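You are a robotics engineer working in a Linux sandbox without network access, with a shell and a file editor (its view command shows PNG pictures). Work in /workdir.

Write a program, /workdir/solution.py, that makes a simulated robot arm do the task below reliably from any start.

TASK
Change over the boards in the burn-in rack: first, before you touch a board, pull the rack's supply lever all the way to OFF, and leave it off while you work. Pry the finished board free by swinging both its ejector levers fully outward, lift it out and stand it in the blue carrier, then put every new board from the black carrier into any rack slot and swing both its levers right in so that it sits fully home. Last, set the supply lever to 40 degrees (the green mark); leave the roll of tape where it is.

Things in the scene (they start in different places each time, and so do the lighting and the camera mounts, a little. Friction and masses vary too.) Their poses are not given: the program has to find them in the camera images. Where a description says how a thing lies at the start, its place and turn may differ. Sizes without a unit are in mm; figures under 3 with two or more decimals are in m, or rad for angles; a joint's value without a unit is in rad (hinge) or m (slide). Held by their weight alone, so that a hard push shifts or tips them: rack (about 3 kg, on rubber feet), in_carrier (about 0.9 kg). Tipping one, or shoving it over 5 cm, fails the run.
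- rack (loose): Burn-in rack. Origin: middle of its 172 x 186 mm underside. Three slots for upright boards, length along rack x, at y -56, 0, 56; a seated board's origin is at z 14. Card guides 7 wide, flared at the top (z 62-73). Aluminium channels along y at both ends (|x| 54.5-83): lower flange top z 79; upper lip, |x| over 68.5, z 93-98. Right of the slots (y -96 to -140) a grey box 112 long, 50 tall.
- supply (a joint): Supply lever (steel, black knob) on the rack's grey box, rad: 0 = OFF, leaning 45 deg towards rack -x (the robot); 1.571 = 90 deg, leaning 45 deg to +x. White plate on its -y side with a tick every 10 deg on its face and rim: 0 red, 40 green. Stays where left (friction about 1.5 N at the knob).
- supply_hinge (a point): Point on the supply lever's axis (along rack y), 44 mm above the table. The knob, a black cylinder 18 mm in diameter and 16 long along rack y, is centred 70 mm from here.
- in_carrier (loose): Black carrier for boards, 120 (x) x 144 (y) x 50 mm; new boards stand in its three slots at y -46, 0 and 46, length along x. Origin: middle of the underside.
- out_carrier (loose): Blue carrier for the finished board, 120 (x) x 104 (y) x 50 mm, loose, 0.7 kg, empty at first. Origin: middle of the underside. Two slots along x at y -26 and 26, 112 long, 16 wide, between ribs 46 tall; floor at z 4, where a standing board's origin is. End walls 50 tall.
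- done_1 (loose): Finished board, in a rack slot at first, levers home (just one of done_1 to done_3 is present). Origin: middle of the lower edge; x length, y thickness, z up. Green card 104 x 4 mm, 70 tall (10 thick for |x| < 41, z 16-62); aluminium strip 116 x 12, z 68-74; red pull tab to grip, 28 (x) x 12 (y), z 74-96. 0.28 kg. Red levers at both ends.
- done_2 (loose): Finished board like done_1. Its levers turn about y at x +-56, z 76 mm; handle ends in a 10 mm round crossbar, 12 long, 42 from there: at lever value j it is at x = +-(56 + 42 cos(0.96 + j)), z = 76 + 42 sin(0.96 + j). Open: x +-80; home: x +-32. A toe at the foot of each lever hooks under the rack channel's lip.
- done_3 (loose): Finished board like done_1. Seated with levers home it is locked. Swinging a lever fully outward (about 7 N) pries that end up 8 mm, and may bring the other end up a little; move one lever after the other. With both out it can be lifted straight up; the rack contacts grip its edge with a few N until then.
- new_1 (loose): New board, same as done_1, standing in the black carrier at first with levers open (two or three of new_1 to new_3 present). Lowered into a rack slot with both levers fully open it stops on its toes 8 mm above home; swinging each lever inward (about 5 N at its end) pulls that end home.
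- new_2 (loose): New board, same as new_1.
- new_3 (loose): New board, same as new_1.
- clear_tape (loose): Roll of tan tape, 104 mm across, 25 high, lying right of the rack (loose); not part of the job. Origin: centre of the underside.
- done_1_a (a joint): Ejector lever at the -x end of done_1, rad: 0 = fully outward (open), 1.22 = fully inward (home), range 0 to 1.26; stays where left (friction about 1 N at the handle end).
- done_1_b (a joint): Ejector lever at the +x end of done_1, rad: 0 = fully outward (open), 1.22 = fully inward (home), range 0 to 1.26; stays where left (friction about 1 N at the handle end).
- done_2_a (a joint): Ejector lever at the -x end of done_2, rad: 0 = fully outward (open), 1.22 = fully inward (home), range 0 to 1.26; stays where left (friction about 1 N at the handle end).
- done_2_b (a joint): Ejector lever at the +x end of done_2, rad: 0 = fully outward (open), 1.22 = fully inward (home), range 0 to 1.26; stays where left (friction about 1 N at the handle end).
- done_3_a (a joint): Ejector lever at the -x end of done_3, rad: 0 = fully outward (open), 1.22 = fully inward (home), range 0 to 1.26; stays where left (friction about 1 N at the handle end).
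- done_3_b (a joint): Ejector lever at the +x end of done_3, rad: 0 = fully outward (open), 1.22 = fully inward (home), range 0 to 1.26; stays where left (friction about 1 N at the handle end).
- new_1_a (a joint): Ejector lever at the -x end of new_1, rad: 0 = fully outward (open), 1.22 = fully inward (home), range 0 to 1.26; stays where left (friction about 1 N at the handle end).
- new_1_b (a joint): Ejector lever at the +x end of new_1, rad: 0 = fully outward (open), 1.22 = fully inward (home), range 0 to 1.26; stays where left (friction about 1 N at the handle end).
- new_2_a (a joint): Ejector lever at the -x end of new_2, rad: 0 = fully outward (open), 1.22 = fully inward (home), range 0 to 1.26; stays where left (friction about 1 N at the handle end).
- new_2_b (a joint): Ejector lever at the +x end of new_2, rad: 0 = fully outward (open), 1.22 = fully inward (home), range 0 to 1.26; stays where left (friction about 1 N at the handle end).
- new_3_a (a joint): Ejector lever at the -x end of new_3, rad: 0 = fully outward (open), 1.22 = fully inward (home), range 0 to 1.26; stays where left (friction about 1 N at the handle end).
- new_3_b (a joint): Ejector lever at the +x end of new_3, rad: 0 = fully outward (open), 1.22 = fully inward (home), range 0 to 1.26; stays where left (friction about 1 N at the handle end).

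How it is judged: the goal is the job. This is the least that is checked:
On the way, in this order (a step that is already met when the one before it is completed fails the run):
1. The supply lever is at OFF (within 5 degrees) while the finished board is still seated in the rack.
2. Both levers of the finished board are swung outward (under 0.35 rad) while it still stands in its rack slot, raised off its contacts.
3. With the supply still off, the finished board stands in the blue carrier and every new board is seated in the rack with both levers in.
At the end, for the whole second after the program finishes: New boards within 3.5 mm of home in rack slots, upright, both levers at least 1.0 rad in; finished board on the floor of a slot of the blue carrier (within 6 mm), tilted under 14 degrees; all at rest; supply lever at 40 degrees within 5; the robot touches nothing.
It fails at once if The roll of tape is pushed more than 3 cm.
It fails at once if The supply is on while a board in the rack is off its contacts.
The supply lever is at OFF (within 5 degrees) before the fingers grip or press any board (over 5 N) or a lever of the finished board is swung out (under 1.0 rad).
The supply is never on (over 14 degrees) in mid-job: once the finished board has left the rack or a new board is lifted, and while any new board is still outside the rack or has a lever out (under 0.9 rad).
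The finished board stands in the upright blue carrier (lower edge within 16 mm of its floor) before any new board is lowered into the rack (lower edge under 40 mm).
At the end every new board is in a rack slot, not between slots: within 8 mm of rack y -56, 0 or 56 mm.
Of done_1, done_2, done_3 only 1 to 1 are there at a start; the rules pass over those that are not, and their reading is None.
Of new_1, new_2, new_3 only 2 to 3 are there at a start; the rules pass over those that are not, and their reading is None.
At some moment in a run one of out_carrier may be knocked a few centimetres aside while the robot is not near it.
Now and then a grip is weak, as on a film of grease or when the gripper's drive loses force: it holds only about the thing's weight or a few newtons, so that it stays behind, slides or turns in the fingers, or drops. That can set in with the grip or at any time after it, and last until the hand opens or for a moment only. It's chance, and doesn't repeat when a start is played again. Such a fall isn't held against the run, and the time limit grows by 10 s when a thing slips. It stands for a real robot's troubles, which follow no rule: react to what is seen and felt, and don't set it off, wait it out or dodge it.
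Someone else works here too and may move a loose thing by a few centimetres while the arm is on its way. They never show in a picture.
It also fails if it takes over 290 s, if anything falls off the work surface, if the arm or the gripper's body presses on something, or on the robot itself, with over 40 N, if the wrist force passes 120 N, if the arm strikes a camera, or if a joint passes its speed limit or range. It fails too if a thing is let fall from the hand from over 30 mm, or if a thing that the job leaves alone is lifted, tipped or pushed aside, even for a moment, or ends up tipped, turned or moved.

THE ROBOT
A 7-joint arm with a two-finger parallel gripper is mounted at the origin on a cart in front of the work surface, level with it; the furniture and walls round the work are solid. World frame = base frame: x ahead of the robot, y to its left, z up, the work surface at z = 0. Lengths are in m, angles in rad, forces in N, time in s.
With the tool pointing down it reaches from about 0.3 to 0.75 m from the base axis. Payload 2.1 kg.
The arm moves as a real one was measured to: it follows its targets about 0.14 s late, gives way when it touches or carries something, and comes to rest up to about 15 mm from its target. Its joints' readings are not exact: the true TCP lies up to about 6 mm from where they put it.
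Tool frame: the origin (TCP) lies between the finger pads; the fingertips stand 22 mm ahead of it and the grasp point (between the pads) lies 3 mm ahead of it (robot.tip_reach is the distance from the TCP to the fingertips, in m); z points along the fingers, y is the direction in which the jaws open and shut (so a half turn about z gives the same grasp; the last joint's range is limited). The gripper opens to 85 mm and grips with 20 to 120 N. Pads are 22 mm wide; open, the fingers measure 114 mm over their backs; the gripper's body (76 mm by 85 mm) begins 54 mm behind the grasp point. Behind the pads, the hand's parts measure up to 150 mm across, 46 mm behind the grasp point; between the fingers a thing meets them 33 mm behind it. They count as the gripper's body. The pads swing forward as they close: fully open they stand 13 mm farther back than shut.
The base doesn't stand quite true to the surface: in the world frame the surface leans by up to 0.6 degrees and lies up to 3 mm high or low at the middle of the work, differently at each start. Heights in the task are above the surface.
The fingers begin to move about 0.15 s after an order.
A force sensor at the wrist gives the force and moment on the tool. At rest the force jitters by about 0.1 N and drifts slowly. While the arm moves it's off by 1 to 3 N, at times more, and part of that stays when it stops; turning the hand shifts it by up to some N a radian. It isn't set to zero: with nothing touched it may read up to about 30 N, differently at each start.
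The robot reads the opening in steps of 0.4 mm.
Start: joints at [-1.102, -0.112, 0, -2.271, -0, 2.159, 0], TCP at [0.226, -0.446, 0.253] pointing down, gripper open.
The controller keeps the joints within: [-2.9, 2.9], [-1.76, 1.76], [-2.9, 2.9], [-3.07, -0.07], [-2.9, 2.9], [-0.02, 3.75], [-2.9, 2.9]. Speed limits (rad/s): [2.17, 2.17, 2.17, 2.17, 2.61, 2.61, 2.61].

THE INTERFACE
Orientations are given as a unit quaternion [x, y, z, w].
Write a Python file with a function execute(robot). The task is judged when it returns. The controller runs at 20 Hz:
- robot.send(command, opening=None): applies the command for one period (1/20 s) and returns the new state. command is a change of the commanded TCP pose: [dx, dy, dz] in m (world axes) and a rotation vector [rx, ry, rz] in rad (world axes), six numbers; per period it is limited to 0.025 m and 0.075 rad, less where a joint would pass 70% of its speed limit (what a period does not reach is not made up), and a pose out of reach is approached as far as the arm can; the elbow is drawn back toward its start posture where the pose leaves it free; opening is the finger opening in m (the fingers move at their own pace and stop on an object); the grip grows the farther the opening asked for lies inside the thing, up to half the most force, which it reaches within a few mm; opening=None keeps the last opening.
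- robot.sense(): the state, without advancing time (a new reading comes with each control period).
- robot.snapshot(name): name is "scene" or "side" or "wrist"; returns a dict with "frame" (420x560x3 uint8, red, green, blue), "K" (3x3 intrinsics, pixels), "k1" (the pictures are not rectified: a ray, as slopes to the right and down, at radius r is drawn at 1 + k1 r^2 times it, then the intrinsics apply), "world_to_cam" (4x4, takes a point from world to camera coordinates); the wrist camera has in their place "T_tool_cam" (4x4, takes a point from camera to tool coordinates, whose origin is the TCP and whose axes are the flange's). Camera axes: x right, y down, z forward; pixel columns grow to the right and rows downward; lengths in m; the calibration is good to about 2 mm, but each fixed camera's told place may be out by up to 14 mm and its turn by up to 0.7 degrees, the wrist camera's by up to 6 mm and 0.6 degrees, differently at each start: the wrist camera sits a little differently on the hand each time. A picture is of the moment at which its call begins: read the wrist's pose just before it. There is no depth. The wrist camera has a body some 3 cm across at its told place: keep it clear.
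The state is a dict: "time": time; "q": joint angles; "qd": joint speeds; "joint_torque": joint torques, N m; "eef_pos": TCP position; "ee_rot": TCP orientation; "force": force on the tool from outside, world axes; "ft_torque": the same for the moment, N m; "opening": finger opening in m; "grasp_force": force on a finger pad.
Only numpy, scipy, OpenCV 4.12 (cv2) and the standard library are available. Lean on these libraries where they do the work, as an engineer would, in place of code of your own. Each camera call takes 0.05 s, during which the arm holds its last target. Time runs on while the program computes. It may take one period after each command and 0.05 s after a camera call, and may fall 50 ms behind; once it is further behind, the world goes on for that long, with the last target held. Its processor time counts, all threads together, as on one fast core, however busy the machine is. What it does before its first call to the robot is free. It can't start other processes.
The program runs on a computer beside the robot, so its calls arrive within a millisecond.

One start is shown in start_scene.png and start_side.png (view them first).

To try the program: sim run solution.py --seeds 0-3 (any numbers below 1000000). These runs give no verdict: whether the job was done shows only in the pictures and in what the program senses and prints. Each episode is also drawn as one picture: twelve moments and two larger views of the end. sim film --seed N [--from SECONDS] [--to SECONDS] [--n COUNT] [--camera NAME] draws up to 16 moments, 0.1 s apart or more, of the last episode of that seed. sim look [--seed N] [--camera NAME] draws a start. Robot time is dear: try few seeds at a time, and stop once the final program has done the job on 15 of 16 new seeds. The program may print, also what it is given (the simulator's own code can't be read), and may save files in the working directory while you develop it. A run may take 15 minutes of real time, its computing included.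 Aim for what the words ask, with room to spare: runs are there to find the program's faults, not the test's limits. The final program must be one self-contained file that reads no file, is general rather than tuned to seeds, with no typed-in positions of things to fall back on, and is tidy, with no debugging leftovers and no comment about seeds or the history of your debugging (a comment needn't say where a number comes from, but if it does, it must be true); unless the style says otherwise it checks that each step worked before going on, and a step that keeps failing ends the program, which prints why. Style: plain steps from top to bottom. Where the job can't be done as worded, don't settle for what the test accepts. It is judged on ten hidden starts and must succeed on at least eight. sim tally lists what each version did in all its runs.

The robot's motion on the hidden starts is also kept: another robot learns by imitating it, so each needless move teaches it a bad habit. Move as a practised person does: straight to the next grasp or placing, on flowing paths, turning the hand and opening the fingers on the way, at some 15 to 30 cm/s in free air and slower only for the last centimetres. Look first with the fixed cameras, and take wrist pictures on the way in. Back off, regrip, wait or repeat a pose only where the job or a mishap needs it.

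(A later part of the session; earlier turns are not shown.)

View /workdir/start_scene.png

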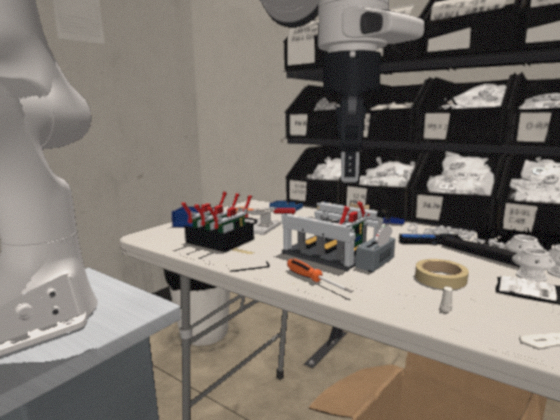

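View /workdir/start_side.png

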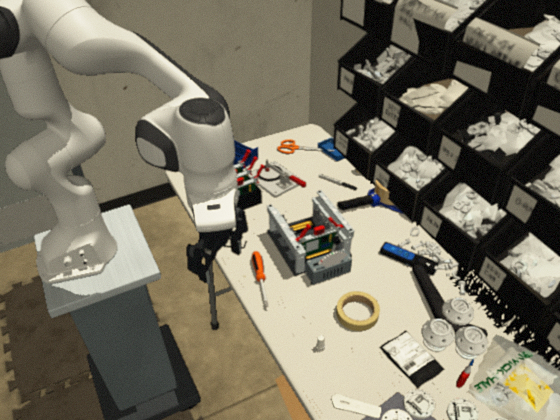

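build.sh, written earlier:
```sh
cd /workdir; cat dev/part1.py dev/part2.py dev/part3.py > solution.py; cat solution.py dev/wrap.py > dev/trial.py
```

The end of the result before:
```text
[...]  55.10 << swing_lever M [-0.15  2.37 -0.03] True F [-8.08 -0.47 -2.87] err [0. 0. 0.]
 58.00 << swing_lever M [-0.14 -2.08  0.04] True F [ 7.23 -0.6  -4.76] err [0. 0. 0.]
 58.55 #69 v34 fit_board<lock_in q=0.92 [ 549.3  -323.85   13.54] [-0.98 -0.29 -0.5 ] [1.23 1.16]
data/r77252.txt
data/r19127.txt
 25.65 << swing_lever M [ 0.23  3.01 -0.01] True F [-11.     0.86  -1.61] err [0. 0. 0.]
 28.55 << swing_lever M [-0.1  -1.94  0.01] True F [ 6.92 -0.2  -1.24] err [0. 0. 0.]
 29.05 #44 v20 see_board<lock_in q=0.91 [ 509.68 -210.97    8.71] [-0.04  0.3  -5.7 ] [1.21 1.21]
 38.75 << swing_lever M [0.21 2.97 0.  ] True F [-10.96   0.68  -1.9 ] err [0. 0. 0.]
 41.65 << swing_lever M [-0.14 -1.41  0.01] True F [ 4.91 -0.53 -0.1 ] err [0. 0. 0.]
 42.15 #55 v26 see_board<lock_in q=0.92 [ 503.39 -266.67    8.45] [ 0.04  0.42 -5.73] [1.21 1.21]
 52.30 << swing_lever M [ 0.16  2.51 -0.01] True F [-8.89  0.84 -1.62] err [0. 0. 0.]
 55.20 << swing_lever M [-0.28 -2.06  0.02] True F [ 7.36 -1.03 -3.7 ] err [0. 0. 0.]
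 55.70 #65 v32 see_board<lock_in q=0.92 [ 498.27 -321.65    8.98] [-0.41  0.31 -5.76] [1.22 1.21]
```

```bash
cd /workdir; sed -i '/cell.arm.rest()/d' dev/part3.py; sh dev/build.sh
cat > dev/fault.py <<'E'

# ======== development: loosen the fingers on purpose to exercise the recovery code
class _Loose:
    def __init__(s,r): s.r=r;s.tip_reach=r.tip_reach;s.on=False;s.fake=True;s.gap=.0125
    def snapshot(s,n): return s.r.snapshot(n)
    def _f(s,st):
        if s.on and s.fake: st=dict(st,grasp_force=60. if st['opening']<.0135 else 0.)
        return st
    def sense(s): return s._f(s.r.sense())
    def send(s,c,o=None):
        if o is not None and o>.02: s.on=False
        if s.on and s.r.sense()['opening']<.015 and s.slid(): o=s.gap
        return s._f(s.r.send(c,o))
    def slid(s): return True
_e2=execute
def execute(robot):
    R=_Loose(robot);g=globals();count={}
    for name in {k[0] for k in PLAN}:
        def mk(fn,name):
            def w(*a,**k):
                count[name]=count.get(name,0)+1
                if (name,count[name]) in PLAN:
                    R.on=True;R.fake=PLAN[name,count[name]];print('loosen at',name,count[name],round(robot.sense()['time'],1))
                return fn(*a,**k)
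            return w
        g[name]=mk(g[name],name)
    _e2(R)
E
mk(){ (cat dev/trial.py; echo "PLAN=$2"; cat dev/fault.py) > dev/$1.py; }
mk f1 "{('lift',1):True,('lift',3):False,('lower',4):True}"
sim run dev/f1.py --seeds 21 | grep -v -E 'printed|drawn'
```

```text
seed 21: ran (57.9 s)
  peaks (forces smoothed over 0.04 s; joint_speed as a share of its limit): {'wrist_N': 12.67, 'joint_speed': 0.44}; upsets: ['out_carrier knocked at 37.4 s']
    loosen at lift 1 11.3
    loosen at lift 3 23.2
    loosen at lower 4 28.8
    key 77252
    newseen ['v17', 'v30'] ['1.00', '0.84', '0.10', '0.10', '0.00', '1.00', '0.00', '0.10', '0.02', '0.00'] 
    weak []
    held [(11.6, -81, 0), (11.9, -99, 0), (11.9, -99, 0), (23.5, -88, 0), (23.8, -107, 0), (23.8, -108, 0)]
    locked [(1.22, 1.2), (1.22, 1.19)] supply [] calls ['grip', 'lowe', 'grip', 'lowe', 'grip', 'lowe', 'grip', 'lowe', 'grip', 'lowe', 'grip', 'lowe']
1 run
```

```bash
cd /workdir; cut -c1-150 data/r77252.txt | awk '$1>10 && $1<37 || $1>52'
```

View /workdir/pics/b.png

```text
 10.45 #13 v7 fit_board<<genexpr> q=0.98 [ 543.38 -206.31   21.33] [-0.31  0.77 -4.67] [-0.01 -0.01]
 10.45 #14 v7 fit_board<<genexpr> q=0.83 [ 543.11 -206.34   21.88] [-0.35  0.77 -4.69] [ 0.09 -0.01]
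 10.45 >> grip
 11.35 << grip M [-0.03 -0.05 -0.04] True F [ 0.65 -0.02 -0.14] err [-1.12  0.25  0.23]
 11.35 >> lift
 11.60 #15 v8 fit<see_held_board q=0.89 [ -2.6    0.13 -81.37] [0.   0.1  0.24] [-0.01 -0.01]
 11.60 << lift M [ 0.   -0.07  0.  ] False F [ 0.3   0.48 -1.97] err [  1.56   0.61 116.21]
 11.90 #16 v9 fit<see_held_board q=0.94 [  0.81  -0.05 -98.85] [ 0.   -0.49  0.04] [-0.01 -0.01]
 11.90 #17 v9 fit<see_held_board q=0.94 [ -0.19  -0.07 -98.53] [0.   0.1  0.05] [-0.01 -0.01]
 11.90 >> lower
 12.40 << lower M [-0.01 -0.02  0.  ] -2.5967158011712677 F [ 0.24 -0.08 -1.17] err [0. 0. 0.]
 12.70 >> let_go
 12.90 << let_go M [-0.01 -0.01 -0.  ]  F [ 0.27  0.03 -1.04] err [-0.02 -0.03  0.39]
 13.40    v10 search find_board<find_again s=0.95 [ 538.38 -203.81   21.33] [ 0.    0.   -4.67] []
 13.40 #18 v10 fit_board<find_board q=0.91 [ 540.87 -205.36   20.81] [-0.26  0.77 -4.77] [-0.01 -0.03]
 13.40 >> grip
 14.45 << grip M [-0.18 -0.02  0.02] True F [ 0.07 -0.44 -0.32] err [-0.43  0.05 -0.39]
 14.45 >> lift
 14.70 #19 v11 fit<see_held_board q=0.96 [ -0.29  -0.02 -72.83] [0.   0.03 0.15] [-0.02 -0.03]
 15.15 #20 v12 fit<see_held_board q=0.97 [  0.34  -0.01 -72.95] [ 0.   -0.33  0.2 ] [-0.02 -0.03]
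 15.15 #21 v12 fit<see_held_board q=0.97 [ -0.26  -0.01 -72.75] [0.   0.03 0.2 ] [-0.02 -0.03]
 15.15 << lift M [0.03 0.04 0.01] True F [-0.45  0.46 -2.62] err [ 1.51  0.08 32.32]
 16.95 #22 v13 fit<see_held_board q=0.99 [ -0.65   0.03 -72.39] [0.   0.2  0.24] [-0.02 -0.03]
 16.95 #23 v13 fit<see_held_board q=0.99 [ -0.37   0.04 -72.49] [0.   0.03 0.24] [-0.02 -0.03]
 16.95 #24 v13 fit<see_blue_carrier q=0.00 [510.   256.     1.06] [-0.32  0.83  0.  ] []
 16.95    v13 search see_blue_carrier<carry_to_blue_carrier s=0.82 [450.   184.     1.06] [  0.   0. 165.] []
 16.95 #25 v13 fit<see_blue_carrier q=0.99 [450.63 186.09  -0.55] [  0.51  -0.73 163.06] []
 16.95 #26 v13 fit<see_blue_carrier q=0.42 [434.15 177.     1.03] [ -0.73  -0.51 253.2 ] []
 16.95 #27 v13 fit<see_blue_carrier q=0.99 [450.57 186.15  -0.61] [ -0.31   0.84 -16.86] []
 18.10 #28 v14 fit<see_held_board q=0.98 [  0.42   0.03 -73.01] [ 0.   -0.39  0.21] [-0.02 -0.03]
 18.10 #29 v14 fit<see_held_board q=0.96 [ -0.26   0.02 -72.77] [0.   0.03 0.22] [-0.02 -0.03]
 18.10 #30 v14 fit<see_blue_carrier q=0.98 [451.18 187.18  -1.28] [ -0.55   0.73 -16.81] []
 18.35 >> lower
 19.55 << lower M [-0.18  0.37 -0.01] -0.6914961889963461 F [-0.89 -0.36  5.7 ] err [0. 0. 0.]
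 19.55 #31 v15 fit<see_held_board q=0.99 [  0.11  -0.03 -72.65] [ 0.   -0.25  0.19] [-0.02 -0.03]
 19.55 #32 v15 fit<see_held_board q=0.99 [ -0.35  -0.03 -72.48] [0.   0.03 0.2 ] [-0.02 -0.03]
 19.55 #33 v15 fit<see_blue_carrier q=0.92 [451.4  186.93  -0.12] [ -0.54   0.8  -16.79] []
 19.55 >> let_go
 19.80 << let_go M [ 0.03  0.14 -0.01]  F [-0.15  0.01  3.16] err [-0.27  0.06 -0.12]
 20.30    v16 search find_board<stand_in_blue_carrier s=0.84 [456.46 211.84   3.63] [  0.     0.   -16.79] []
 20.30 #34 v16 fit_board<find_board q=0.98 [459.01 212.55   1.03] [ -0.49   0.67 -16.89] [-0.01 -0.01]
 21.35    v17 search find_board<see_new_boards s=1.00 [457.5   50.     5.06] [0. 0. 6.] []
 21.35 #35 v17 fit_board<find_board q=0.99 [458.31  51.33   2.61] [-0.18  0.86  6.35] [0.03 0.01]
 21.35    v17 search find_board<see_new_boards s=0.84 [468.48 -42.6    2.89] [0.   0.   6.35] []
 21.35 #36 v17 fit_board<find_board q=0.70 [467.68 -40.77   2.24] [-0.22  0.85  6.41] [0.03 0.01]
 21.35    v17 search find_board<see_new_boards s=0.10 [458.39   0.61   2.75] [0.   0.   6.35] []
 21.35    v17 search find_board<see_new_boards s=0.10 [455.72  92.05   2.47] [0.   0.   6.35] []
 21.35    v17 search find_board<see_new_boards s=0.00 [443.13 137.77   2.32] [0.   0.   6.35] []
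 22.10 #37 v18 fit_board<take_new_board q=0.99 [468.   -40.36   2.31] [-0.14  0.82  6.34] [ 0.02 -0.02]
 22.10 >> grip
 23.20 << grip M [0.05 0.14 0.02] True F [-0.86  0.58  3.9 ] err [-0.42  0.2  -0.48]
 23.20 >> lift
 23.50 #38 v19 fit<see_held_board q=0.96 [ -2.93   0.19 -87.65] [0.   0.05 0.01] [ 0.02 -0.02]
 23.50 << lift M [ 0.09 -0.02 -0.01] False F [ 0.06  0.72 -0.42] err [  0.87   0.07 128.84]
 23.80 #39 v20 fit<see_held_board q=0.89 [  -0.3     0.46 -106.85] [ 0.   -0.37  0.1 ] [ 0.02 -0.02]
 23.80 #40 v20 fit<see_held_board q=0.97 [  -0.41    0.48 -107.94] [0.   0.05 0.12] [ 0.02 -0.02]
 23.80 >> lower
 24.30 << lower M [ 0.02 -0.01  0.  ] -2.78432392768789 F [ 0.28  0.34 -1.14] err [0. 0. 0.]
 24.60 >> let_go
 24.80 << let_go M [0.01 0.01 0.  ]  F [ 0.06  0.1  -1.26] err [0.08 0.04 0.64]
 25.20    v21 search find_board<find_again s=0.92 [465.5  -40.36   2.31] [0.   0.   6.34] []
 25.20 #41 v21 fit_board<find_board q=0.99 [466.18 -39.55   2.14] [-0.12  0.83  6.54] [ 0.01 -0.02]
 25.20 >> grip
 26.25 << grip M [ 0.02  0.21 -0.05] True F [-1.69 -0.07  4.01] err [-0.42  0.11 -0.8 ]
 26.25 >> lift
 26.55 #42 v22 fit<see_held_board q=0.98 [ -0.69  -0.04 -72.61] [0.   0.08 0.14] [ 0.02 -0.02]
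 27.05 #43 v23 fit<see_held_board q=0.99 [ -0.28   0.   -72.77] [ 0.   -0.16  0.19] [ 0.02 -0.02]
 27.05 #44 v23 fit<see_held_board q=0.98 [ -0.67   0.   -72.58] [0.   0.08 0.19] [ 0.02 -0.02]
 27.05 << lift M [ 0.    0.03 -0.  ] True F [-1.16 -0.04 -2.16] err [ 1.21 -0.19 28.44]
 28.40 #45 v24 fit<see_held_board q=0.99 [ -0.08   0.04 -72.93] [ 0.   -0.28  0.18] [ 0.02 -0.02]
 28.40 #46 v24 fit<see_held_board q=0.99 [ -0.67   0.03 -72.64] [0.   0.08 0.19] [ 0.02 -0.02]
 28.40 #47 v24 fit<see_rack q=0.91 [ 534.33 -260.94    1.54] [-0.42  0.89 -4.89] []
 28.75 >> lower
 29.50 << lower M [ 0.22  0.42 -0.01] 21.446365776193492 F [-1.01  0.6  12.13] err [0. 0. 0.]
 30.25 #48 v25 fit<see_held_board q=0.10 [ -0.63   0.77 -80.12] [ 0.   -1.85  0.1 ] [ 0.02 -0.02]
 30.25 #49 v25 fit<see_held_board q=0.11 [ 16.17   0.4  -77.74] [  0.   -13.36  -0.05] [ 0.02 -0.02]
 30.25 #50 v25 fit<see_held_board q=0.13 [ -0.1    0.36 -83.42] [ 0.   -5.42 -0.1 ] [ 0.02 -0.02]
 30.25 #51 v25 fit<see_held_board q=0.12 [-15.15   0.12 -77.68] [ 0.   11.2  -0.05] [ 0.02 -0.02]
 30.25 #52 v25 fit<see_held_board q=0.13 [ 15.91   0.58 -85.12] [  0.   -13.23  -0.05] [ 0.02 -0.02]
 30.25 #53 v25 fit<see_held_board q=0.12 [  1.4    0.27 -89.58] [ 0.   -3.41 -0.14] [ 0.02 -0.02]
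 30.25 #54 v25 fit<see_held_board q=0.15 [-16.46   0.63 -88.62] [ 0.   11.57 -0.15] [ 0.02 -0.02]
 30.25 #55 v25 fit<see_held_board q=0.12 [ 17.74   0.63 -91.41] [  0.   -12.39  -0.09] [ 0.02 -0.02]
 30.25 #56 v25 fit<see_held_board q=0.13 [  1.83   0.28 -94.98] [ 0.   -2.29 -0.11] [ 0.02 -0.02]
 30.25 #57 v25 fit<see_held_board q=0.13 [-18.74   0.57 -98.1 ] [ 0.   10.68 -0.17] [ 0.02 -0.02]
 30.55 >> let_go
 30.75 << let_go M [-0.03 -0.03  0.  ]  F [ 0.34 -0.06  3.13] err [ 0.09  0.03 -0.17]
 31.10    v26 search find_board<find_again s=0.84 [ 541.95 -205.01   23.13] [ 0.    0.   -4.89] []
 31.10 #58 v26 fit_board<find_board q=0.93 [ 540.7  -204.51   20.08] [-0.6   0.84 -5.49] [ 0.12 -0.03]
 31.10 >> grip
 32.15 << grip M [-0.47  0.06 -0.01] True F [-0.02 -0.89 -0.13] err [-0.32  0.51 -0.27]
 32.15 #59 v27 fit<see_held_board q=0.93 [ -0.63  -0.06 -72.3 ] [0.   0.02 0.09] [ 0.13 -0.03]
 32.15 >> lower
 32.70 << lower M [ 0.05 -0.1   0.  ] -2.2605986152655353 F [0.74 0.15 0.38] err [0. 0. 0.]
 32.70 #60 v28 fit<see_held_board q=0.93 [  0.35   0.02 -72.68] [ 0.   -0.52  0.13] [ 0.13 -0.03]
 32.70 #61 v28 fit<see_held_board q=0.95 [ -0.6    0.02 -72.35] [0.   0.02 0.14] [ 0.13 -0.03]
 32.70 >> let_go
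 32.95 << let_go M [ 0.17 -0.06 -0.  ]  F [0.46 0.46 0.41] err [ 0.02 -0.02  0.  ]
 34.50 >> swing_lever
 35.70 << swing_lever M [0.12 2.28 0.01] True F [-8.46  0.86 -0.75] err [0. 0. 0.]
 52.35 << swing_lever M [-0.37 -2.51  0.01] True F [ 9.07 -1.11 -5.61] err [0. 0. 0.]
 52.90 #74 v36 fit<see_rack q=0.91 [ 534.32 -261.27    0.91] [-0.44  0.88 -4.85] []
 52.90 #75 v36 fit_board<lock_in q=0.92 [ 532.83 -260.24   10.7 ] [-0.52  0.86 -4.94] [1.22 1.19]
 52.90 >> push_supply
 55.70 << push_supply M [-0.08  0.25 -0.01]  F [-0.92 -0.03  0.38] err [0. 0. 0.]
 56.55 #76 v37 fit<see_rack q=0.91 [ 534.47 -259.96    1.24] [-0.07  0.71 -4.96] []
 56.55 #77 v37 best<fit_knob q=0.86 [40.71]
 56.55 #78 v37 best<fit_knob q=0.31 [35.81]
 56.55 #79 v37 best<fit_knob q=0.92 [40.67]
```

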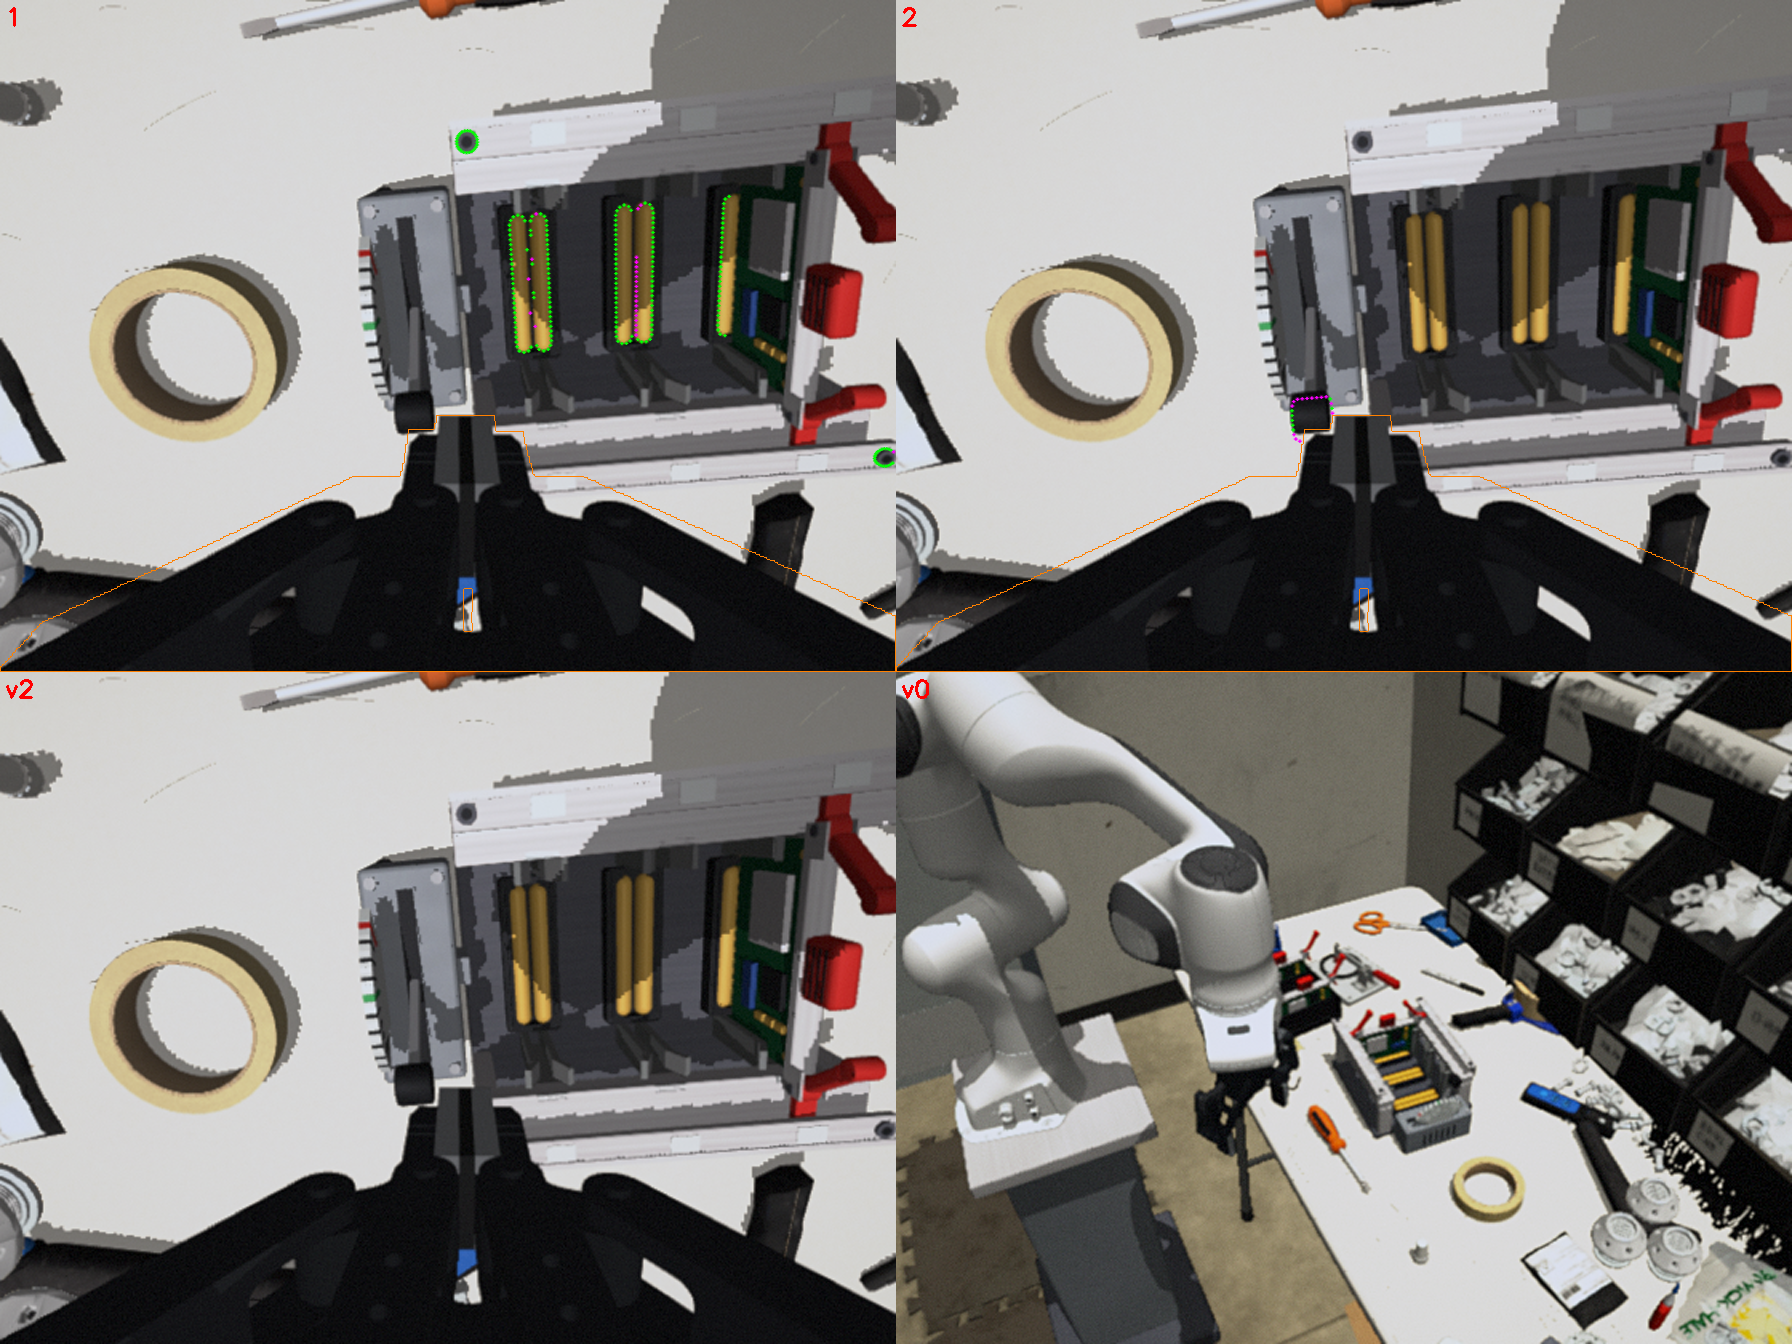

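```bash
cd /workdir; for f in $(ls -t data/*.txt | head -16); do echo $f; grep -E 'search_carriers|<genexpr>.*v[34] |v[34] ' $f | grep search | cut -c1-120; grep 'see_blue' $f | tail -1 | cut -c1-120;  grep 'take_new_board' $f | head -1 | cut -c1-120; done; python3 dev/show.py 77252 v3 v4
```

View /workdir/pics/b.png

```text
data/r77252.txt
  4.20    v3 search best<search_carriers s=0.59 [438. 200.   0.] [ 0.  0. 90.] []
  4.20    v4 search best<search_carriers s=0.79 [510. 256.   0.] [0. 0. 0.] []
  4.20    v3 search search_carriers<switch_off s=0.70 [450.  30.   4.] [ 0.  0. 12.] []
  4.20 #5 v3 best<search_carriers q=0.02 [507.27 253.49   0.  ] [  0.     0.   -53.13] []
  4.20 #6 v3 best<search_carriers q=0.02 [514.12 247.17   0.  ] [ 0.    0.   24.91] []
  4.20 #7 v3 best<search_carriers q=0.04 [508.52 251.87   0.  ] [ 0.    0.   42.33] []
  4.20 #8 v3 best<search_carriers q=0.05 [512.19 249.11   0.  ] [  0.     0.   108.18] []
 19.55 #33 v15 fit<see_blue_carrier q=0.92 [451.4  186.93  -0.12] [ -0.54   0.8  -16.79] []
 22.10 #37 v18 fit_board<take_new_board q=0.99 [468.   -40.36   2.31] [-0.14  0.82  6.34] [ 0.02 -0.02]
data/r84859.txt
  4.50    v3 search best<search_carriers s=0.66 [486. 192.   0.] [ 0.  0. 90.] []
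  4.50    v4 search best<search_carriers s=0.62 [470. 256.   0.] [ 0.  0. 90.] []
  4.50    v3 search search_carriers<switch_off s=0.74 [445. -35.   4.] [0. 0. 0.] []
  4.50 #5 v3 best<search_carriers q=0.23 [490.97 202.09   0.  ] [  0.     0.   -46.07] []
  4.50 #6 v3 best<search_carriers q=0.45 [491.16 221.11   0.  ] [0.  0.  0.8] []
  4.50 #7 v3 best<search_carriers q=0.20 [488.03 196.95   0.  ] [ 0.    0.   44.61] []
  4.50 #8 v3 best<search_carriers q=0.67 [482.8  197.48   0.  ] [ 0.    0.   96.62] []
 16.10 #29 v12 fit<see_blue_carrier q=0.97 [489.14 195.43  -3.89] [ -0.4   -0.22 -79.79] []
 19.20 #34 v15 fit_board<take_new_board q=0.90 [450.87 -34.63  -3.67] [-0.42  0.37 -2.44] [-0.02  0.01]
data/r23544.txt
  4.80    v3 search best<search_carriers s=0.73 [510. 280.   0.] [ 0.  0. 90.] []
  4.80    v4 search best<search_carriers s=0.77 [502. 232.   0.] [ 0.  0. 60.] []
  4.80    v3 search search_carriers<switch_off s=0.82 [480. -45.   4.] [ 0.  0. 24.] []
  4.80 #5 v3 best<search_carriers q=1.00 [506.35 246.94   0.  ] [  0.     0.   -12.15] []
  4.80 #6 v3 best<search_carriers q=0.96 [506.51 247.     0.  ] [  0.     0.   -11.05] []
  4.80 #7 v3 best<search_carriers q=0.21 [509.75 233.53   0.  ] [ 0.    0.   55.03] []
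  4.80 #8 v3 best<search_carriers q=0.44 [495.84 221.26   0.  ] [ 0.    0.   82.77] []
 16.60 #29 v12 fit<see_blue_carrier q=0.97 [495.38 225.39  -0.75] [ -0.43   0.94 -10.19] []
 19.45 #33 v15 fit_board<take_new_board q=1.00 [466.46 -67.17   2.07] [-0.    0.95 23.05] [ 0.01 -0.02]
data/r36955.txt
  4.25    v3 search best<search_carriers s=0.75 [534. 216.   0.] [ 0.  0. 90.] []
  4.25    v4 search best<search_carriers s=0.60 [534. 224.   0.] [ 0.  0. 30.] []
  4.25    v3 search search_carriers<switch_off s=0.80 [450. -50.   4.] [ 0.  0. 24.] []
  4.25 #5 v3 best<search_carriers q=0.30 [540.45 204.27   0.  ] [  0.     0.   -50.07] []
  4.25 #6 v3 best<search_carriers q=0.79 [532.42 193.98   0.  ] [ 0.    0.   10.68] []
  4.25 #7 v3 best<search_carriers q=0.40 [538.52 199.27   0.  ] [ 0.    0.   33.16] []
  4.25 #8 v3 best<search_carriers q=0.34 [537.26 203.93   0.  ] [  0.     0.   102.94] []
 16.15 #29 v12 fit<see_blue_carrier q=0.86 [505.27 181.42   2.89] [ 0.07  0.29 13.43] []
 18.75 #33 v15 fit_board<take_new_board q=0.99 [455.66 -32.5    2.97] [ 0.07  0.19 -5.02] [-0.   -0.03]
data/r92598.txt
  4.90    v3 search best<search_carriers s=0.69 [510. 240.   0.] [ 0.  0. 60.] []
  4.90    v4 search best<search_carriers s=0.66 [518. 232.   0.] [ 0.  0. 60.] []
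  4.90    v3 search search_carriers<switch_off s=0.88 [445. -60.   4.] [0. 0. 0.] []
  4.90 #5 v3 best<search_carriers q=0.59 [499.24 204.05   0.  ] [  0.     0.   -55.16] []
  4.90 #6 v3 best<search_carriers q=0.31 [504.89 231.41   0.  ] [ 0.    0.   12.44] []
  4.90 #7 v3 best<search_carriers q=0.29 [499.67 238.95   0.  ] [ 0.    0.   53.14] []
  4.90 #8 v3 best<search_carriers q=0.20 [499.71 222.04   0.  ] [ 0.    0.   97.15] []
 16.50 #29 v12 fit<see_blue_carrier q=0.95 [499.76 199.2    0.04] [  0.3    0.21 -59.67] []
 19.20 #34 v15 fit_board<take_new_board q=0.90 [449.9  -56.49  -3.34] [ 0.31 -0.2  -0.7 ] [ 0.   -0.02]
data/r51811.txt
  4.30    v3 search best<search_carriers s=0.67 [414. 208.   0.] [ 0.  0. 90.] []
  4.30    v4 search best<search_carriers s=0.77 [478. 280.   0.] [ 0.  0. 30.] []
  4.30    v3 search search_carriers<switch_off s=0.81 [435.  30.   4.] [0. 0. 0.] []
  4.30 #5 v3 best<search_carriers q=0.07 [466.36 267.71   0.  ] [  0.     0.   -49.55] []
  4.30 #6 v3 best<search_carriers q=0.20 [470.06 256.25   0.  ] [ 0.    0.   13.37] []
  4.30 #7 v3 best<search_carriers q=0.11 [474.71 270.18   0.  ] [ 0.    0.   28.06] []
  4.30 #8 v3 best<search_carriers q=0.12 [462.59 267.76   0.  ] [ 0.    0.   92.08] []
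 18.00 #29 v12 fit<see_blue_carrier q=0.91 [447.45 239.57  -0.31] [-0.26  0.09 78.89] []
 21.15 #34 v15 fit_board<take_new_board q=0.99 [450.15 -16.63   3.5 ] [-0.22 -0.26 -1.73] [ 0.03 -0.01]
data/r26541.txt
  4.75    v3 search best<search_carriers s=0.61 [518. 280.   0.] [ 0.  0. 90.] []
  4.75    v4 search best<search_carriers s=0.54 [ 838. -232.    0.] [  0.   0. 120.] []
  4.75    v3 search search_carriers<switch_off s=0.89 [450.   0.   4.] [0. 0. 6.] []
  4.75 #5 v3 best<search_carriers q=0.28 [509.67 278.82   0.  ] [  0.     0.   -41.41] []
  4.75 #6 v3 best<search_carriers q=0.24 [500.55 270.04   0.  ] [0.   0.   3.56] []
  4.75 #7 v3 best<search_carriers q=0.24 [521.74 283.27   0.  ] [ 0.    0.   44.11] []
  4.75 #8 v3 best<search_carriers q=0.26 [508.63 279.51   0.  ] [  0.     0.   114.52] []
 17.25 #29 v12 fit<see_blue_carrier q=0.96 [504.83 215.28  -3.03] [ 0.39  0.69 36.6 ] []
 19.85 #34 v15 fit_board<take_new_board q=1.00 [450.43  -9.46  -0.41] [-0.05  0.66  4.14] [ 0.02 -0.01]
data/r65281.txt
  4.25    v3 search best<search_carriers s=0.67 [486. 184.   0.] [ 0.  0. 60.] []
  4.25    v4 search best<search_carriers s=0.70 [526. 264.   0.] [ 0.  0. 90.] []
  4.25    v3 search search_carriers<switch_off s=0.93 [445. -30.   4.] [ 0.  0. 12.] []
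  4.25 #5 v3 best<search_carriers q=0.17 [532.18 261.98   0.  ] [  0.     0.   -27.01] []
  4.25 #6 v3 best<search_carriers q=0.20 [531.14 257.04   0.  ] [  0.     0.   -24.18] []
  4.25 #7 v3 best<search_carriers q=0.15 [536.69 259.07   0.  ] [ 0.  0. 66.] []
  4.25 #8 v3 best<search_carriers q=0.17 [532.02 255.56   0.  ] [ 0.   0.  73.1] []
 16.95 #29 v12 fit<see_blue_carrier q=0.97 [476.87 220.41  -1.93] [-0.5   0.18 43.11] []
 19.65 #34 v15 fit_board<take_new_board q=0.99 [451.84 -59.9    1.27] [-0.47 -0.26  5.3 ] [ 0.01 -0.03]
data/r19127.txt
  4.10    v3 search best<search_carriers s=0.76 [438. 224.   0.] [ 0.  0. 60.] []
  4.10    v4 search best<search_carriers s=0.79 [422. 216.   0.] [ 0.  0. 60.] []
  4.10    v3 search search_carriers<switch_off s=0.65 [455. -20.   4.] [ 0.  0. 30.] []
  4.10 #5 v3 best<search_carriers q=0.83 [433.58 193.34   0.  ] [  0.     0.   -45.15] []
  4.10 #6 v3 best<search_carriers q=0.33 [421.65 204.46   0.  ] [  0.     0.   -11.05] []
  4.10 #7 v3 best<search_carriers q=0.40 [424.24 216.43   0.  ] [ 0.    0.   43.46] []
  4.10 #8 v3 best<search_carriers q=0.27 [423.96 206.95   0.  ] [ 0.    0.   86.95] []
 15.45 #29 v12 fit<see_blue_carrier q=0.94 [475.09 214.29  -0.81] [ -0.1    0.37 -46.93] []
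 17.95 #33 v15 see_board<take_new_board q=0.58 [460.41 -61.41  -1.38] [0.21 0.19 7.41] [-0.    0.02]
data/r93634.txt
  4.35    v3 search best<search_carriers s=0.79 [422. 288.   0.] [ 0.  0. 90.] []
  4.35    v4 search best<search_carriers s=0.83 [446. 248.   0.] [0. 0. 0.] []
  4.35    v3 search search_carriers<switch_off s=0.78 [475. -55.   4.] [ 0.  0. 12.] []
  4.35 #5 v3 best<search_carriers q=0.20 [435.3  258.32   0.  ] [  0.     0.   -47.76] []
  4.35 #6 v3 best<search_carriers q=0.98 [424.25 269.38   0.  ] [0.   0.   1.62] []
  4.35 #7 v3 best<search_carriers q=0.23 [436.21 252.49   0.  ] [ 0.    0.   55.81] []
  4.35 #8 v3 best<search_carriers q=0.30 [444.71 240.99   0.  ] [ 0.    0.   93.22] []
 16.20 #34 v13 fit<see_blue_carrier q=0.96 [454.18 250.05   1.36] [0.07 0.17 1.2 ] []
 18.85 #37 v16 see_board<take_new_board q=0.97 [474.41 -72.89   1.81] [0.06 0.1  7.02] [ 0. -0.]
data/r39393.txt
  4.10    v3 search best<search_carriers s=0.74 [406. 224.   0.] [ 0.  0. 30.] []
  4.10    v4 search best<search_carriers s=0.72 [422. 240.   0.] [ 0.  0. 60.] []
  4.10    v3 search search_carriers<switch_off s=0.67 [460. -65.   4.] [0. 0. 0.] []
  4.10 #5 v3 best<search_carriers q=0.33 [405.24 217.83   0.  ] [  0.    0.  -44.5] []
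  4.10 #6 v3 best<search_carriers q=0.70 [403.52 216.8    0.  ] [ 0.    0.   24.57] []
  4.10 #7 v3 best<search_carriers q=0.80 [405.32 216.88   0.  ] [ 0.    0.   34.73] []
  4.10 #8 v3 best<search_carriers q=0.13 [406.72 216.63   0.  ] [ 0.   0.  82.4] []
 15.55 #25 v12 fit<see_blue_carrier q=0.95 [419.19 213.12   0.41] [-0.02  0.38 29.86] []
 18.15 #29 v15 see_board<take_new_board q=0.98 [452.2  -62.52   3.43] [-0.18  0.21  4.04] [ 0.01 -0.02]
data/r10556.txt
  3.95    v3 search best<search_carriers s=0.67 [430. 232.   0.] [ 0.  0. 60.] []
  3.95    v4 search best<search_carriers s=0.78 [470. 280.   0.] [ 0.  0. 60.] []
  3.95    v3 search search_carriers<switch_off s=0.78 [430.  45.   4.] [0. 0. 0.] []
  3.95 #5 v3 best<search_carriers q=0.10 [477.62 274.22   0.  ] [  0.     0.   -28.82] []
  3.95 #6 v3 best<search_carriers q=0.12 [466.42 281.6    0.  ] [  0.     0.   -11.09] []
  3.95 #7 v3 best<search_carriers q=0.07 [477.02 277.24   0.  ] [ 0.   0.  38.7] []
  3.95 #8 v3 best<search_carriers q=0.20 [464.06 258.92   0.  ] [ 0.    0.   76.91] []
 16.40 #28 v12 fit<see_blue_carrier q=0.92 [436.48 198.73   2.75] [  0.32   0.7  -46.1 ] []
 18.65 #31 v15 see_board<take_new_board q=0.99 [443.59   3.24   3.61] [0.47 0.13 1.83] [-0.02 -0.02]
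data/r87166.txt
  4.45    v3 search best<search_carriers s=0.67 [558. 256.   0.] [ 0.  0. 90.] []
  4.45    v4 search best<search_carriers s=0.36 [ 934. -240.    0.] [0. 0. 0.] []
  4.45    v3 search search_carriers<switch_off s=0.92 [435.  35.   4.] [ 0.  0. 24.] []
  4.45 #5 v3 best<search_carriers q=0.24 [547.28 251.19   0.  ] [  0.     0.   -45.34] []
  4.45 #6 v3 best<search_carriers q=0.73 [550.87 228.23   0.  ] [ 0.    0.   -9.35] []
  4.45 #7 v3 best<search_carriers q=0.28 [562.84 252.87   0.  ] [ 0.    0.   47.06] []
  4.45 #8 v3 best<search_carriers q=0.24 [557.58 250.58   0.  ] [ 0.    0.   89.12] []
 15.65 #28 v12 fit<see_blue_carrier q=0.93 [538.35 191.28   0.18] [-0.05  0.99 -7.67] []
 18.00 #32 v15 see_board<take_new_board q=1.00 [438.89 -11.67   2.11] [ 0.08  0.91 -3.65] [ 0.01 -0.01]
data/r41229.txt
  4.15    v3 search best<search_carriers s=0.65 [454. 192.   0.] [ 0.  0. 90.] []
  4.15    v4 search best<search_carriers s=0.75 [478. 208.   0.] [ 0.  0. 30.] []
  4.15    v3 search search_carriers<switch_off s=0.89 [440. -50.   4.] [ 0.  0. 24.] []
  4.15 #5 v3 best<search_carriers q=0.24 [470.98 202.67   0.  ] [  0.     0.   -64.67] []
  4.15 #6 v3 best<search_carriers q=0.24 [471.23 203.14   0.  ] [ 0.   0.  18.1] []
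  4.15 #7 v3 best<search_carriers q=0.33 [460.92 199.3    0.  ] [ 0.    0.   57.16] []
  4.15 #8 v3 best<search_carriers q=0.64 [449.46 198.21   0.  ] [ 0.    0.   83.41] []
 15.60 #28 v12 fit<see_blue_carrier q=0.95 [444.47 172.83   0.8 ] [ 0.39  0.09 77.48] []
 18.55 #32 v15 see_board<take_new_board q=0.99 [ 442.67 -105.69    0.65] [ 0.12  0.37 -4.46] [-0.01 -0.02]
data/r59877.txt
  3.95    v3 search best<search_carriers s=0.80 [526. 240.   0.] [0. 0. 0.] []
  3.95    v4 search best<search_carriers s=0.65 [574. 328.   0.] [ 0.  0. 60.] []
  3.95    v3 search search_carriers<switch_off s=0.81 [445. -25.   4.] [0. 0. 0.] []
  3.95 #5 v3 best<search_carriers q=0.26 [529.69 232.43   0.  ] [  0.     0.   -42.09] []
  3.95 #6 v3 best<search_carriers q=0.87 [523.32 227.19   0.  ] [0.   0.   3.82] []
  3.95 #7 v3 best<search_carriers q=0.25 [529.62 234.16   0.  ] [ 0.    0.   41.13] []
  3.95 #8 v3 best<search_carriers q=0.42 [527.45 236.8    0.  ] [ 0.    0.   98.31] []
 15.30 #25 v12 fit<see_blue_carrier q=0.97 [535.85 231.34  -2.22] [-0.76  0.38  5.67] []
 17.85 #28 v15 see_board<take_new_board q=0.99 [452.98 -19.19   0.22] [-0.62  0.2  -0.4 ] [ 0.   -0.02]
data/r54678.txt
  4.55    v3 search best<search_carriers s=0.66 [454. 224.   0.] [ 0.  0. 90.] []
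  4.55    v4 search best<search_carriers s=0.69 [470. 208.   0.] [ 0.  0. 60.] []
  4.55    v3 search search_carriers<switch_off s=0.75 [440. -85.   4.] [  0.   0. -12.] []
  4.55 #5 v3 best<search_carriers q=0.21 [473.2  207.12   0.  ] [  0.     0.   -44.56] []
  4.55 #6 v3 best<search_carriers q=0.49 [461.72 214.75   0.  ] [  0.   0. -25.] []
  4.55 #7 v3 best<search_carriers q=0.91 [455.38 187.52   0.  ] [ 0.   0.  60.5] []
  4.55 #8 v3 best<search_carriers q=0.33 [486.55 193.51   0.  ] [ 0.    0.   87.47] []
 15.50 #24 v12 fit<see_blue_carrier q=0.91 [452.53 170.15  -6.26] [ 0.23 -0.05 59.64] []
 18.05 #28 v15 see_board<take_new_board q=0.88 [431.28 -98.61  -3.49] [  0.17   0.23 -13.31] [-0.   -0.01]
```

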